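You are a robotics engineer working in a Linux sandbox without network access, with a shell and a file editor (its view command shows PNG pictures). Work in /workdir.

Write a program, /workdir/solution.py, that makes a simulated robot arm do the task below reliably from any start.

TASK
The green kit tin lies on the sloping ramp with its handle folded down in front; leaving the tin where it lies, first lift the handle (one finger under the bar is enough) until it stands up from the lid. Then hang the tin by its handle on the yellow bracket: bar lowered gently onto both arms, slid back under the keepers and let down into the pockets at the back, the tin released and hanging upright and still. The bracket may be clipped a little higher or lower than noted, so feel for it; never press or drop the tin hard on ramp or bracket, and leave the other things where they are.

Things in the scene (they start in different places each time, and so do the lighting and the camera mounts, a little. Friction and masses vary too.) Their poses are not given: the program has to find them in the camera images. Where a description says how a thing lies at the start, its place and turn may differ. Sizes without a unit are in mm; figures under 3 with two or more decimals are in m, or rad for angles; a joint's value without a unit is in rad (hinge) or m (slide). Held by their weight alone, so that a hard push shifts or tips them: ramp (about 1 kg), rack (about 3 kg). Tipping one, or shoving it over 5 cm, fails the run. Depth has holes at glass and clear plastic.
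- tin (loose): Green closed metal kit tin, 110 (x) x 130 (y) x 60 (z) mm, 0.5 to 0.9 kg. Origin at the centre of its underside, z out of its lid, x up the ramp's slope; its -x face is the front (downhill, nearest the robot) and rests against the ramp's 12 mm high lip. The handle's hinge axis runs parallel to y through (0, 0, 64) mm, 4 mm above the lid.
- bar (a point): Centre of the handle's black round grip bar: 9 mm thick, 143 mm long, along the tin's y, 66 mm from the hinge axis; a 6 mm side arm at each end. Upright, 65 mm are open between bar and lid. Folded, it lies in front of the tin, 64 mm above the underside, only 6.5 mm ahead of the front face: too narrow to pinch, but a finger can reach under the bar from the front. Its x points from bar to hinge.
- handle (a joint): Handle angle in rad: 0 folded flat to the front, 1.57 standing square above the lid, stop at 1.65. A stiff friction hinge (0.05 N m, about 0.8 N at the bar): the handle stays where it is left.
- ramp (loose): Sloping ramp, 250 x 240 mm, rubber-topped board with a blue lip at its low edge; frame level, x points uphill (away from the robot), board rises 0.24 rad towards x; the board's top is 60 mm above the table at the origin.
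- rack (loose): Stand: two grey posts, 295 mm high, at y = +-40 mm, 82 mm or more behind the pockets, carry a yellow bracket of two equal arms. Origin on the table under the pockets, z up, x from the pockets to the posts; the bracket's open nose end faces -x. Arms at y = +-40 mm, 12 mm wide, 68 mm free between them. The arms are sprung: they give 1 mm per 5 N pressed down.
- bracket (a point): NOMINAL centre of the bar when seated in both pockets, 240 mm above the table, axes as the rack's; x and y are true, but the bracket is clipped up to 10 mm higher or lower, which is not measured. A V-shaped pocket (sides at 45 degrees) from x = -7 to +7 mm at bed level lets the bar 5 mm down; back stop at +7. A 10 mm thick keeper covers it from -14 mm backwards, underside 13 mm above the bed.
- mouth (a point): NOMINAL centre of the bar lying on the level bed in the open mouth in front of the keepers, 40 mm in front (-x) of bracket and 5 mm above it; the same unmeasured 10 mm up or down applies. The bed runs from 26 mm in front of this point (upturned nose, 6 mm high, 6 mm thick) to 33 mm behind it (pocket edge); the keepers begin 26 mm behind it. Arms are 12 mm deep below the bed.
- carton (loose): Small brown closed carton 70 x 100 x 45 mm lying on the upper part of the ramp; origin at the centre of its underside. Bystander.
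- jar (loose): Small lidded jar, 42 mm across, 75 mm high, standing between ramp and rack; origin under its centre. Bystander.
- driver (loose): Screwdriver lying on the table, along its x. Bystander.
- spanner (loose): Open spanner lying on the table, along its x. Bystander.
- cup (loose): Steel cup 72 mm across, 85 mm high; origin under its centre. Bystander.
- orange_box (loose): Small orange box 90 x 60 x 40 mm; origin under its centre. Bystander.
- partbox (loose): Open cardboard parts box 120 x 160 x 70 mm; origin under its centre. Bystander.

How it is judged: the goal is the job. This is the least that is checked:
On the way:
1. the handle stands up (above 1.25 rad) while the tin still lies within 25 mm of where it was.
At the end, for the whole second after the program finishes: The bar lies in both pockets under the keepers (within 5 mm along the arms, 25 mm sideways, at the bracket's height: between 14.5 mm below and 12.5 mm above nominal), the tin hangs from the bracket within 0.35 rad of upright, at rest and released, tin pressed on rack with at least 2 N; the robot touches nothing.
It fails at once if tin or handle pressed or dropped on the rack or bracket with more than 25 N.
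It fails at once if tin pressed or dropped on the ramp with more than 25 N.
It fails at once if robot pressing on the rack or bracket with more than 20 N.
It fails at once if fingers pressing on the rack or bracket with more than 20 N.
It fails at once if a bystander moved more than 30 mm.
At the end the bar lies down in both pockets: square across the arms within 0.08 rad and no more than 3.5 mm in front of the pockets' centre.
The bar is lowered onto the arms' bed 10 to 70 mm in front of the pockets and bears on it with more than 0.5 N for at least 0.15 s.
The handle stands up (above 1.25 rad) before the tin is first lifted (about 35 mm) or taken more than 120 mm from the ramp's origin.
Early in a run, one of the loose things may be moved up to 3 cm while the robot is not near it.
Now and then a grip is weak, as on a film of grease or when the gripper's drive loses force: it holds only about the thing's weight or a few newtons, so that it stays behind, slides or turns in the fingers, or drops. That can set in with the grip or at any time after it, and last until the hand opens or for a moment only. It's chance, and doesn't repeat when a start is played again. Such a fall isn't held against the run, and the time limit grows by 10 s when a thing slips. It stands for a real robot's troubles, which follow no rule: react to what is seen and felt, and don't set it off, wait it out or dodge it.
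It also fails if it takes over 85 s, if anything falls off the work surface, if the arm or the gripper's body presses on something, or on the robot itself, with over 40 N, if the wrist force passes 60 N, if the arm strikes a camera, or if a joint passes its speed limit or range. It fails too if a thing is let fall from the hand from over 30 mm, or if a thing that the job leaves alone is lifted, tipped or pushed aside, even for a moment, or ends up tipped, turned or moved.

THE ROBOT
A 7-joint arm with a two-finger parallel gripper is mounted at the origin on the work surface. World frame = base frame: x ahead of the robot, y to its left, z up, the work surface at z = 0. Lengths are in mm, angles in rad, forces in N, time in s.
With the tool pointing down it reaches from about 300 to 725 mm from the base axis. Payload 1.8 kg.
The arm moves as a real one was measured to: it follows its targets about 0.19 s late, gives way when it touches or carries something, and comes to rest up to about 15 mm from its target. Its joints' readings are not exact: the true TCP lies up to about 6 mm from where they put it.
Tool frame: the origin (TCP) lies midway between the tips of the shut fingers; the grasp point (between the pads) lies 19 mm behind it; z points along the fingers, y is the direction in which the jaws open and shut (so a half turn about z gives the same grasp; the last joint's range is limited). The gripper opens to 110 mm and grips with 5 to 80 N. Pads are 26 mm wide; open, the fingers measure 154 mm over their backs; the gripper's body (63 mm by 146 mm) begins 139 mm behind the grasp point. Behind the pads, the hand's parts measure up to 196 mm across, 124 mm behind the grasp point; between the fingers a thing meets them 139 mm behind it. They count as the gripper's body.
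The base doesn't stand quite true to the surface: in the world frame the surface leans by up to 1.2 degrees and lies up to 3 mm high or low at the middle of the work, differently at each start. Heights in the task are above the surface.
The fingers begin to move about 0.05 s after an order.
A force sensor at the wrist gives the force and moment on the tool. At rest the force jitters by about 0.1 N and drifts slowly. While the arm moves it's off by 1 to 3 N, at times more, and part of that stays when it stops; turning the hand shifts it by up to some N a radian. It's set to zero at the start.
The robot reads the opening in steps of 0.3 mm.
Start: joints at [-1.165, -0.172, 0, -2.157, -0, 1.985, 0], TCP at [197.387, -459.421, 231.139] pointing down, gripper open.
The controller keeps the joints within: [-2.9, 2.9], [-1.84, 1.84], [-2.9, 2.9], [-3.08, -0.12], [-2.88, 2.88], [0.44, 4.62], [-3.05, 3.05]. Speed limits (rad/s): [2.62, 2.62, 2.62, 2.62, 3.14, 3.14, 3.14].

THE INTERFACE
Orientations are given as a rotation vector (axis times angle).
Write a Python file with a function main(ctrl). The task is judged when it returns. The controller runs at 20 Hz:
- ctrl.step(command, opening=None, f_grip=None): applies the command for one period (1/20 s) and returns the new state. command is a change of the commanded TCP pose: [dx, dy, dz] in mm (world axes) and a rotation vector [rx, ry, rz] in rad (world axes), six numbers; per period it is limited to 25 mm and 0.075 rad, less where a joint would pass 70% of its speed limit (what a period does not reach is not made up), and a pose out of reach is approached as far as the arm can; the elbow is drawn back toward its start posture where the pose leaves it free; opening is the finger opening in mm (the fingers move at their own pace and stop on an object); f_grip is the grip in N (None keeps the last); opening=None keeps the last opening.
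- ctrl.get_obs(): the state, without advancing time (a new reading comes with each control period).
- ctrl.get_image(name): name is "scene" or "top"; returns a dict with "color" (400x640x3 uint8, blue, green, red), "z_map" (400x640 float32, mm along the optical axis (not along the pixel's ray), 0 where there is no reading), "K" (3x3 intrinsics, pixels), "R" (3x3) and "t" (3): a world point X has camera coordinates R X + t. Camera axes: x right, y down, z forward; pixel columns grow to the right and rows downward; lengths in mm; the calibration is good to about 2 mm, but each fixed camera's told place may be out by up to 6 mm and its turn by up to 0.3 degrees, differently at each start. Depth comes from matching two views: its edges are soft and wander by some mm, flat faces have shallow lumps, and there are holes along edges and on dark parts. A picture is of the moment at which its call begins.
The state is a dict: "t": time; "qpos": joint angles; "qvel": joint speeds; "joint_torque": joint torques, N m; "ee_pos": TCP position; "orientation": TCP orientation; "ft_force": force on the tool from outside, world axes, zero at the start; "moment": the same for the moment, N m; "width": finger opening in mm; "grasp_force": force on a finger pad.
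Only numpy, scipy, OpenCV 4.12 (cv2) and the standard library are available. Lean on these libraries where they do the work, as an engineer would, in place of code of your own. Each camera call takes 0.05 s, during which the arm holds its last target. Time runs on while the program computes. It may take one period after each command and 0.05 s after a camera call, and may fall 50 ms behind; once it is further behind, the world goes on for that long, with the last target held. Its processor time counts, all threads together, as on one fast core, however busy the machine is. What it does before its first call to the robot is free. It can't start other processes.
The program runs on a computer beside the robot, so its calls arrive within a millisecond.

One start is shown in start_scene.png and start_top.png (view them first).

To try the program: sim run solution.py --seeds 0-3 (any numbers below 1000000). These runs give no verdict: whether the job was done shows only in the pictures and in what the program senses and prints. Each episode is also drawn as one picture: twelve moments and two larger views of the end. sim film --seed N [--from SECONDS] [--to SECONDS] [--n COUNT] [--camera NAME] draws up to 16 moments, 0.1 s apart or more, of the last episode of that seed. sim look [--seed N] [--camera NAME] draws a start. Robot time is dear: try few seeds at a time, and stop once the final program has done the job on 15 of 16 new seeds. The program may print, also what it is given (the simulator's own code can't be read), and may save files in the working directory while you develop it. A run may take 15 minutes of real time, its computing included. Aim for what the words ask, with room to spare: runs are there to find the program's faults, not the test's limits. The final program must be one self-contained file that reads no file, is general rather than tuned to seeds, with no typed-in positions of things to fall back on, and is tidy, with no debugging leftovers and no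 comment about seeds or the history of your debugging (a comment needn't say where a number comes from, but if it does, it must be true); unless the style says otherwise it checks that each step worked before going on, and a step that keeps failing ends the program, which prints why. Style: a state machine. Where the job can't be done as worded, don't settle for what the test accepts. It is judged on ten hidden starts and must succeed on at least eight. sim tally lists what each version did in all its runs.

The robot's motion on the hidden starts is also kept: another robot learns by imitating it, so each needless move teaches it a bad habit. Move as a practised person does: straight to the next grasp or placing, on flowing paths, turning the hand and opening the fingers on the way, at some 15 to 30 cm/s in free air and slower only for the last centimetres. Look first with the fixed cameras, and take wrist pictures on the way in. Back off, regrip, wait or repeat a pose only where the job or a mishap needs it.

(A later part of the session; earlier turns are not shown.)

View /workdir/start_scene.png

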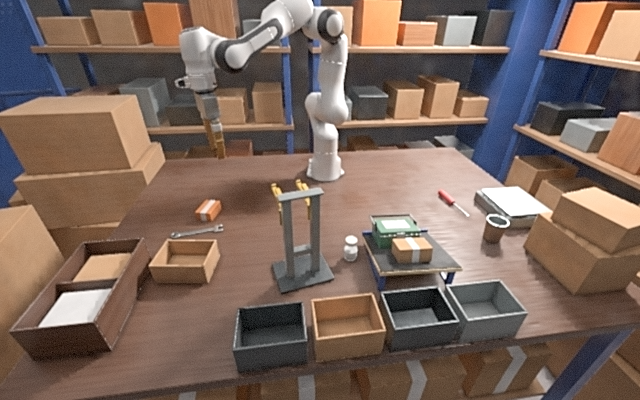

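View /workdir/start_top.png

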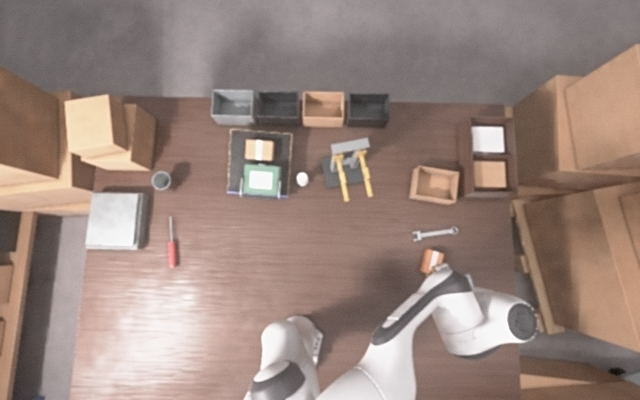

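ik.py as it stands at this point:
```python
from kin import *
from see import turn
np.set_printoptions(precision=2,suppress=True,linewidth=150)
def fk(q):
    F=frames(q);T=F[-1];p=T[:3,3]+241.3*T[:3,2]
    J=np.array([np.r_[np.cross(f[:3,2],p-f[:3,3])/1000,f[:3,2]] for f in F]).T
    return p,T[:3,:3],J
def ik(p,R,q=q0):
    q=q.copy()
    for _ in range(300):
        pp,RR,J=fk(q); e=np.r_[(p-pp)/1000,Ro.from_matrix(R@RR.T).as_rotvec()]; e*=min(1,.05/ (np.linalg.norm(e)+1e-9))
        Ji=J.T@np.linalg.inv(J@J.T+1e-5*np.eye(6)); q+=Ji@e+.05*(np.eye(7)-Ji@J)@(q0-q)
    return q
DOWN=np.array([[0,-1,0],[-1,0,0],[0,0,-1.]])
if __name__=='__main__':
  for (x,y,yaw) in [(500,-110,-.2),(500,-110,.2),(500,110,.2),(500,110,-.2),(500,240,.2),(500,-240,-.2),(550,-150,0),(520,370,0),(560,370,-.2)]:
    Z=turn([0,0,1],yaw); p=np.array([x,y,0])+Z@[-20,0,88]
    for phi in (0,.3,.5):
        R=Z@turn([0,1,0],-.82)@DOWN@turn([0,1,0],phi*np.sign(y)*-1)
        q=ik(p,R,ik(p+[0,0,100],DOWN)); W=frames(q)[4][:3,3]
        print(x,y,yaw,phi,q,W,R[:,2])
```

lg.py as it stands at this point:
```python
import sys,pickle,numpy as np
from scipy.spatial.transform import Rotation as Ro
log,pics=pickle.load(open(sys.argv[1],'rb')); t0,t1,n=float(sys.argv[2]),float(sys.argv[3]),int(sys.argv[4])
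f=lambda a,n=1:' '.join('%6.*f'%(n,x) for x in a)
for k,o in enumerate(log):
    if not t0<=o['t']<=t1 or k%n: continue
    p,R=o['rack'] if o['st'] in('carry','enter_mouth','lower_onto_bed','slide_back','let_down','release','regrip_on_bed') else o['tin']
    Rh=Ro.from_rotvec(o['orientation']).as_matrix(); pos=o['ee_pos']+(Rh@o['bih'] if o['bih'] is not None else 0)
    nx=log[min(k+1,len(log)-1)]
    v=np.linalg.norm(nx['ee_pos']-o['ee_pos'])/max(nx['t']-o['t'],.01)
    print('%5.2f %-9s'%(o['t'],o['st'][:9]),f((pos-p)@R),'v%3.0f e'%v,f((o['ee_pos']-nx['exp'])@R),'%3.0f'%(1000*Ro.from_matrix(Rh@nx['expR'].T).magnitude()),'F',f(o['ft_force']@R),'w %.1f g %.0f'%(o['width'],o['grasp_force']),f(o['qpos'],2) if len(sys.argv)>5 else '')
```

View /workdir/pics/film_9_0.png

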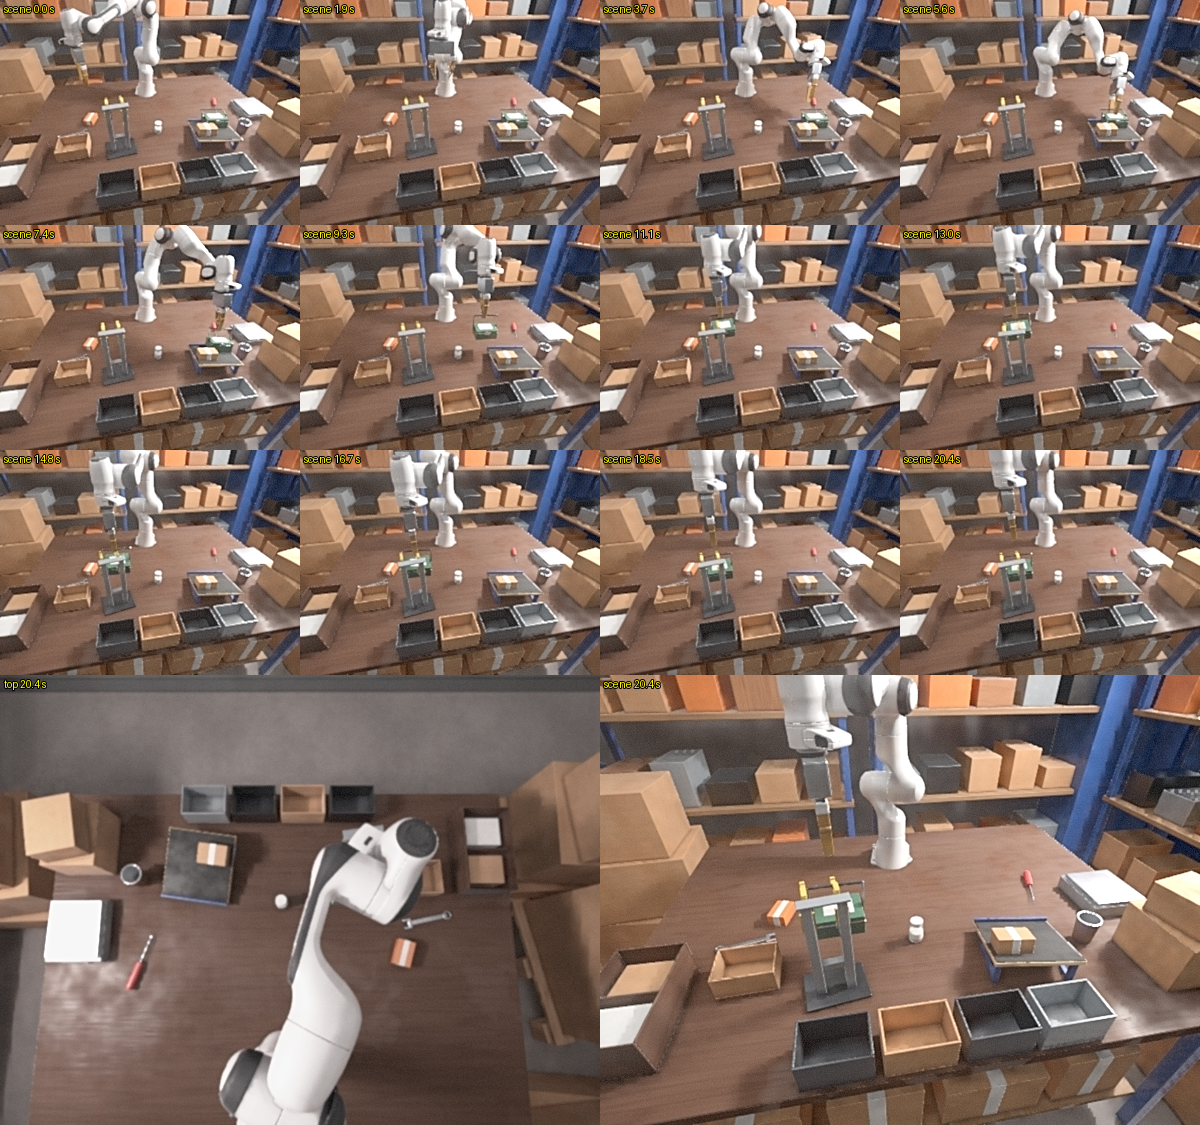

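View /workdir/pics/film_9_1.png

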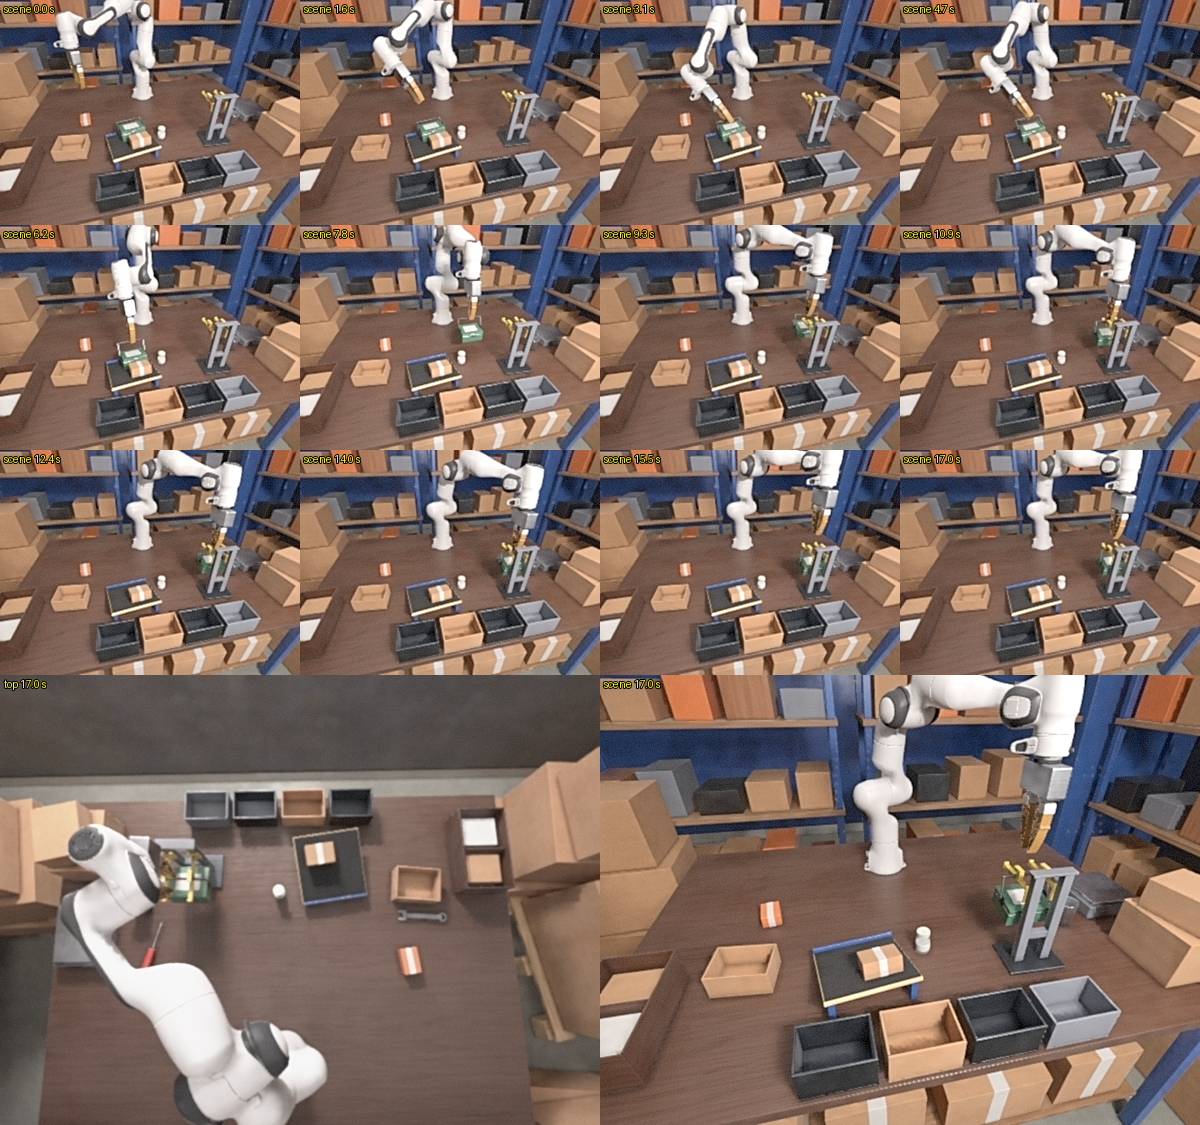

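```bash
cd /workdir; cat > idn.py <<'E'
from ik import *
import pickle
from scipy.optimize import least_squares
np.set_printoptions(precision=3)
LIM=np.array([2.62]*4+[3.14]*3)*.7*.05
def ikstep(q,p,R,g,mode=0):
    q_=q.copy()
    for k in range(3):
        pp,RR,J=fk(q); e=np.r_[(p-pp)/1000,Ro.from_matrix(R@RR.T).as_rotvec()]
        Ji=J.T@np.linalg.inv(J@J.T+1e-5*np.eye(6)); q=q+Ji@e+(g*(np.eye(7)-Ji@J)@(q0-q) if k==0 else 0)
    return q
if __name__=='__main__':
  log=pickle.load(open('data/ident.pkl','rb'))[0]
  Q=np.array([o['qpos'] for _,_,o in log])
  for g in (.01,.02,.03,.05,.08):
    q=q0.copy();T=[]
    for p,R,o in log: q=ikstep(q,p,R,g);T.append(q)
    T=np.array(T); print(g,np.abs(T[:-3]-Q[3:]).mean(0), (T[:-3]-Q[3:])[[40,70,100,150,200,250]][:,0])
  for f in ('data/r_15392681.pkl','data/r_15382794.pkl'):
    L=pickle.load(open(f,'rb'))[0]; Q=np.array([o['qpos'] for o in L])
    for g in (.02,.03,.05):
      q=q0.copy();T=[]
      for o in L: q=ikstep(q,o['sent'],o['sentR'],g);T.append(q)
      T=np.array(T); print(g,np.abs(T[:-3]-Q[3:]).mean(0),(abs(np.diff(T,axis=0))/LIM).max(0))
E
python3 idn.py;  python3 lg.py data/r_15392681.pkl 5 15 4 q | cut -c1-16,90-
```

```text
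0.01 [0.103 0.023 0.105 0.018 0.032 0.023 0.027] [-0.089 -0.276 -0.163 -0.095 -0.083 -0.076]
0.02 [0.138 0.025 0.141 0.017 0.04  0.029 0.03 ] [-0.09  -0.287 -0.215 -0.158 -0.131 -0.113]
0.03 [0.152 0.025 0.156 0.017 0.043 0.032 0.032] [-0.091 -0.296 -0.252 -0.185 -0.145 -0.121]
0.05 [0.163 0.026 0.167 0.017 0.045 0.034 0.033] [-0.092 -0.312 -0.297 -0.201 -0.151 -0.126]
0.08 [0.17  0.026 0.174 0.017 0.047 0.035 0.034] [-0.093 -0.331 -0.329 -0.202 -0.155 -0.128]
0.02 [0.137 0.059 0.139 0.039 0.072 0.027 0.063] [1.356 0.886 1.636 0.921 0.887 0.341 1.031]
0.03 [0.149 0.052 0.152 0.038 0.061 0.026 0.053] [1.198 0.879 1.454 0.921 0.928 0.341 1.059]
0.05 [0.166 0.045 0.171 0.039 0.054 0.026 0.044] [1.135 0.876 1.369 0.92  0.965 0.341 1.083]
0.02 [1.01  0.526 0.756 0.134 0.435 0.203 0.243] [0.775 0.393 0.625 0.848 1.201 0.617 1.446]
0.03 [1.014 0.54  0.748 0.135 0.449 0.211 0.25 ] [0.77  0.395 0.616 0.847 1.199 0.615 1.444]
0.05 [1.017 0.552 0.741 0.137 0.463 0.218 0.257] [0.767 0.397 0.594 0.847 1.204 0.614 1.448]
 5.00 feel_fron .3 w 80.0 g 0  -1.09  -0.73   1.92  -2.20  -0.27   2.65  -0.11
 5.20 feel_fron .2 w 80.0 g 0  -1.10  -0.73   1.91  -2.21  -0.25   2.65  -0.14
 5.40 feel_fron .8 w 80.0 g 0  -1.10  -0.73   1.91  -2.21  -0.23   2.65  -0.15
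 5.60 feel_fron .5 w 80.0 g 0  -1.10  -0.73   1.91  -2.21  -0.22   2.66  -0.17
 5.80 raise_han .5 w 80.0 g 2  -1.11  -0.74   1.91  -2.21  -0.21   2.66  -0.18
 6.00 raise_han .6 w 80.0 g 0  -1.10  -0.74   1.91  -2.21  -0.20   2.66  -0.18
 6.20 raise_han .8 w 80.0 g 0  -1.06  -0.75   1.88  -2.21  -0.19   2.66  -0.18
 6.40 raise_han .6 w 80.0 g 1  -1.00  -0.76   1.83  -2.23  -0.19   2.64  -0.19
 6.60 raise_han .0 w 80.0 g 1  -0.96  -0.73   1.78  -2.23  -0.17   2.60  -0.24
 6.80 raise_han .3 w 54.9 g 1  -1.03  -0.58   1.78  -2.20  -0.09   2.55  -0.45
 7.00 raise_han .0 w 25.7 g 1  -1.32  -0.38   1.93  -2.11   0.13   2.47  -0.82
 7.20 grip_bar  .4 w 8.2 g 1  -1.41  -0.28   1.95  -2.05   0.20   2.43  -0.97
 7.40 lift      .3 w 4.7 g 61  -1.28  -0.33   1.91  -2.07   0.19   2.42  -0.88
 7.60 lift      .1 w 4.7 g 60  -1.24  -0.43   1.90  -2.06   0.20   2.43  -0.83
 7.80 lift      .1 w 4.7 g 60  -1.27  -0.44   1.85  -2.06   0.24   2.44  -0.90
 8.00 carry     .5 w 4.7 g 60  -1.27  -0.42   1.79  -2.06   0.24   2.39  -0.96
 8.20 carry     .0 w 4.7 g 61  -1.15  -0.40   1.74  -2.03   0.24   2.33  -0.94
 8.40 carry     .7 w 4.7 g 60  -0.96  -0.40   1.58  -2.06   0.24   2.32  -0.91
 8.60 carry     .2 w 4.7 g 61  -0.75  -0.40   1.26  -2.21   0.24   2.32  -1.01
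 8.85 carry     .8 w 4.7 g 61  -0.54  -0.39   1.00  -2.36   0.27   2.32  -1.17
 9.05 carry     .2 w 4.7 g 60  -0.39  -0.42   0.89  -2.38   0.30   2.31  -1.19
 9.25 carry     .0 w 4.7 g 61  -0.31  -0.51   0.69  -2.42   0.29   2.25  -1.31
 9.45 carry     .9 w 4.7 g 60  -0.31  -0.54   0.51  -2.50   0.26   2.22  -1.48
 9.65 carry     .1 w 4.7 g 61  -0.26  -0.54   0.43  -2.55   0.24   2.18  -1.55
 9.85 carry     .5 w 4.7 g 61  -0.21  -0.58   0.33  -2.54   0.21   2.13  -1.62
10.05 carry     .3 w 4.7 g 60  -0.25  -0.58   0.16  -2.51   0.13   2.09  -1.76
10.25 carry     .4 w 4.7 g 61  -0.28  -0.54   0.08  -2.50   0.08   2.05  -1.85
10.45 carry     .0 w 4.7 g 61  -0.28  -0.50   0.06  -2.46   0.06   2.02  -1.91
10.65 carry     .8 w 4.7 g 60  -0.31  -0.44  -0.04  -2.36   0.03   1.99  -2.02
10.85 carry     .3 w 4.7 g 60  -0.37  -0.38  -0.11  -2.28  -0.00   1.96  -2.12
11.05 carry     .6 w 4.7 g 61  -0.38  -0.32  -0.12  -2.26  -0.01   1.95  -2.16
11.25 carry     .2 w 4.7 g 61  -0.39  -0.25  -0.13  -2.18  -0.01   1.95  -2.19
11.45 enter_mou .2 w 4.7 g 60  -0.42  -0.19  -0.16  -2.06   0.01   1.94  -2.23
11.65 enter_mou .3 w 4.7 g 61  -0.42  -0.14  -0.14  -2.03   0.02   1.93  -2.24
11.85 enter_mou .7 w 4.7 g 68  -0.41  -0.10  -0.10  -2.02   0.04   1.92  -2.20
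12.05 enter_mou .8 w 4.7 g 60  -0.40  -0.09  -0.09  -1.99   0.04   1.91  -2.18
12.25 enter_mou .9 w 4.7 g 60  -0.42  -0.10  -0.10  -2.03   0.04   1.91  -2.21
12.45 enter_mou .3 w 4.7 g 61  -0.45  -0.15  -0.11  -2.07   0.04   1.92  -2.23
12.65 enter_mou .9 w 4.7 g 60  -0.46  -0.21  -0.11  -2.09   0.04   1.93  -2.24
12.85 enter_mou .0 w 4.7 g 61  -0.46  -0.22  -0.09  -2.08   0.04   1.93  -2.23
13.05 enter_mou .3 w 4.7 g 61  -0.46  -0.14  -0.06  -2.03   0.04   1.93  -2.20
13.25 enter_mou .8 w 4.7 g 60  -0.46  -0.04  -0.05  -1.93   0.03   1.90  -2.17
13.45 lower_ont .2 w 4.7 g 60  -0.46  -0.01  -0.05  -1.87   0.03   1.89  -2.17
13.65 lower_ont .5 w 4.7 g 60  -0.45  -0.01  -0.03  -1.87   0.03   1.89  -2.17
13.85 lower_ont .3 w 6.4 g 12  -0.44  -0.01  -0.02  -1.90   0.05   1.94  -2.17
14.05 slide_bac .2 w 6.4 g 12  -0.45  -0.01  -0.02  -1.92   0.05   1.95  -2.17
14.25 slide_bac .1 w 6.4 g 12  -0.44  -0.01  -0.01  -1.89   0.05   1.95  -2.17
14.45 slide_bac .0 w 6.4 g 12  -0.44  -0.00  -0.02  -1.87   0.05   1.94  -2.16
14.65 slide_bac .9 w 6.4 g 12  -0.45   0.03  -0.02  -1.85   0.05   1.91  -2.15
14.85 slide_bac .0 w 6.4 g 12  -0.45   0.08  -0.02  -1.80   0.05   1.91  -2.14
```

```bash
cd /workdir; cat > idn2.py <<'E'
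from ik import *
import pickle
np.set_printoptions(precision=4)
Qs=[np.array([o['qpos'] for _,_,o in pickle.load(open('data/ident.pkl','rb'))[0]])]+[np.array([o['qpos'] for o in pickle.load(open(f,'rb'))[0]]) for f in ('data/r_15392681.pkl','data/r_15382794.pkl')]
A=[];b=[]
for Q in Qs:
    print()
    for k in range(8,len(Q)-8,8):
        n0=np.linalg.svd(fk(Q[k])[2])[2][-1]; n0*=np.sign(n0@(q0-Q[k])); s=0
        for j in range(k-4,k+4):
            n=np.linalg.svd(fk((Q[j]+Q[j+1])/2)[2])[2][-1]; n*=np.sign(n@n0); s+=n@(Q[j+1]-Q[j])/8
        A.append(n0*(q0-Q[k]));b.append(s)
        if k<200 and k%16==0: print(k,'%.4f %.3f'%(s,A[-1].sum()),Q[k].round(2))
A=np.array(A);b=np.array(b);c=np.linalg.lstsq(A,b,rcond=None)[0];print(c,np.std(A@c-b),np.std(b))
E
python3 idn2.py
```

```text

16 -0.0013 0.002 [-1.13 -0.23  0.05 -2.23  0.05  1.99  0.11]
32 -0.0064 0.070 [-0.97 -0.43  0.17 -2.46  0.25  2.12  0.46]
48 -0.0084 0.209 [-0.77 -0.51  0.26 -2.59  0.36  2.29  0.8 ]
64 -0.0032 0.372 [-0.58 -0.4  -0.02 -2.63  0.6   2.35  0.44]
80 0.0075 0.682 [-0.61  0.2  -0.22 -2.32  1.03  1.97 -0.38]
96 0.0092 0.566 [-0.72  0.26 -0.12 -2.27  1.04  1.95 -0.41]
112 0.0054 0.456 [-0.79  0.26 -0.04 -2.27  1.04  1.95 -0.41]
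128 0.0040 0.377 [-0.84  0.26  0.02 -2.26  1.04  1.95 -0.4 ]
144 0.0031 0.318 [-0.88  0.26  0.06 -2.25  1.03  1.95 -0.39]
160 0.0015 0.260 [-0.9   0.22  0.08 -2.25  1.01  1.95 -0.36]
176 0.0012 0.240 [-0.91  0.22  0.09 -2.26  1.01  1.95 -0.36]
192 0.0015 0.239 [-0.92  0.26  0.12 -2.26  1.01  1.97 -0.36]

16 -0.0027 0.007 [-1.01 -0.42  0.09 -2.31  0.03  1.89 -0.13]
32 -0.0080 0.018 [-0.64 -0.81  0.2  -2.53  0.16  1.82 -0.26]
48 0.0141 0.047 [-0.12 -1.04  0.52 -2.73  0.24  2.07 -0.14]
64 0.0157 0.136 [-0.26 -0.64  1.2  -2.5  -0.2   2.41  0.09]
80 0.0048 0.322 [-0.9  -0.6   1.82 -2.26 -0.39  2.53 -0.04]
96 0.0074 0.221 [-1.09 -0.73  1.92 -2.2  -0.27  2.65 -0.11]
112 0.0043 0.136 [-1.11 -0.74  1.91 -2.21 -0.21  2.66 -0.18]
128 -0.0164 0.052 [-0.96 -0.73  1.78 -2.23 -0.17  2.6  -0.24]
144 0.0124 0.447 [-1.28 -0.33  1.91 -2.07  0.19  2.42 -0.88]
160 -0.0095 0.113 [-1.15 -0.4   1.74 -2.03  0.24  2.33 -0.94]
176 0.0234 0.584 [-0.39 -0.42  0.89 -2.38  0.3   2.31 -1.19]
192 0.0153 0.218 [-0.21 -0.58  0.33 -2.54  0.21  2.13 -1.62]

16 -0.0033 0.026 [-1.02 -0.26  0.14 -2.23  0.12  1.97  0.25]
32 -0.0023 0.190 [-0.88 -0.07 -0.04 -2.48  0.99  1.99 -0.35]
48 0.0011 0.317 [-0.79  0.13  0.03 -2.42  1.15  2.14 -0.41]
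64 -0.0000 0.296 [-0.78  0.13  0.07 -2.39  1.16  2.17 -0.37]
80 0.0005 0.298 [-0.78  0.16  0.08 -2.35  1.16  2.17 -0.37]
96 0.0007 0.110 [-0.72 -0.14  0.25 -2.44  0.76  2.44  0.3 ]
112 -0.0070 0.148 [-0.69 -0.12  0.33 -2.4   0.36  2.54  0.75]
128 -0.0098 0.318 [-0.6  -0.25  0.24 -2.38  0.32  2.39  0.84]
144 -0.0113 0.528 [-0.41 -0.52  0.41 -2.51  0.28  2.21  1.33]
160 -0.0182 0.667 [-0.19 -0.35  0.6  -2.24  0.19  2.01  1.91]
176 -0.0151 0.366 [ 0.04  0.03  0.6  -1.87 -0.03  1.92  2.27]
192 -0.0114 0.308 [ 0.18  0.19  0.42 -1.68 -0.1   1.88  2.24]
[-0.0006  0.0366  0.0293  0.0551  0.0333  0.052  -0.0003] 0.0023493959528968424 0.0072614391373633175
```

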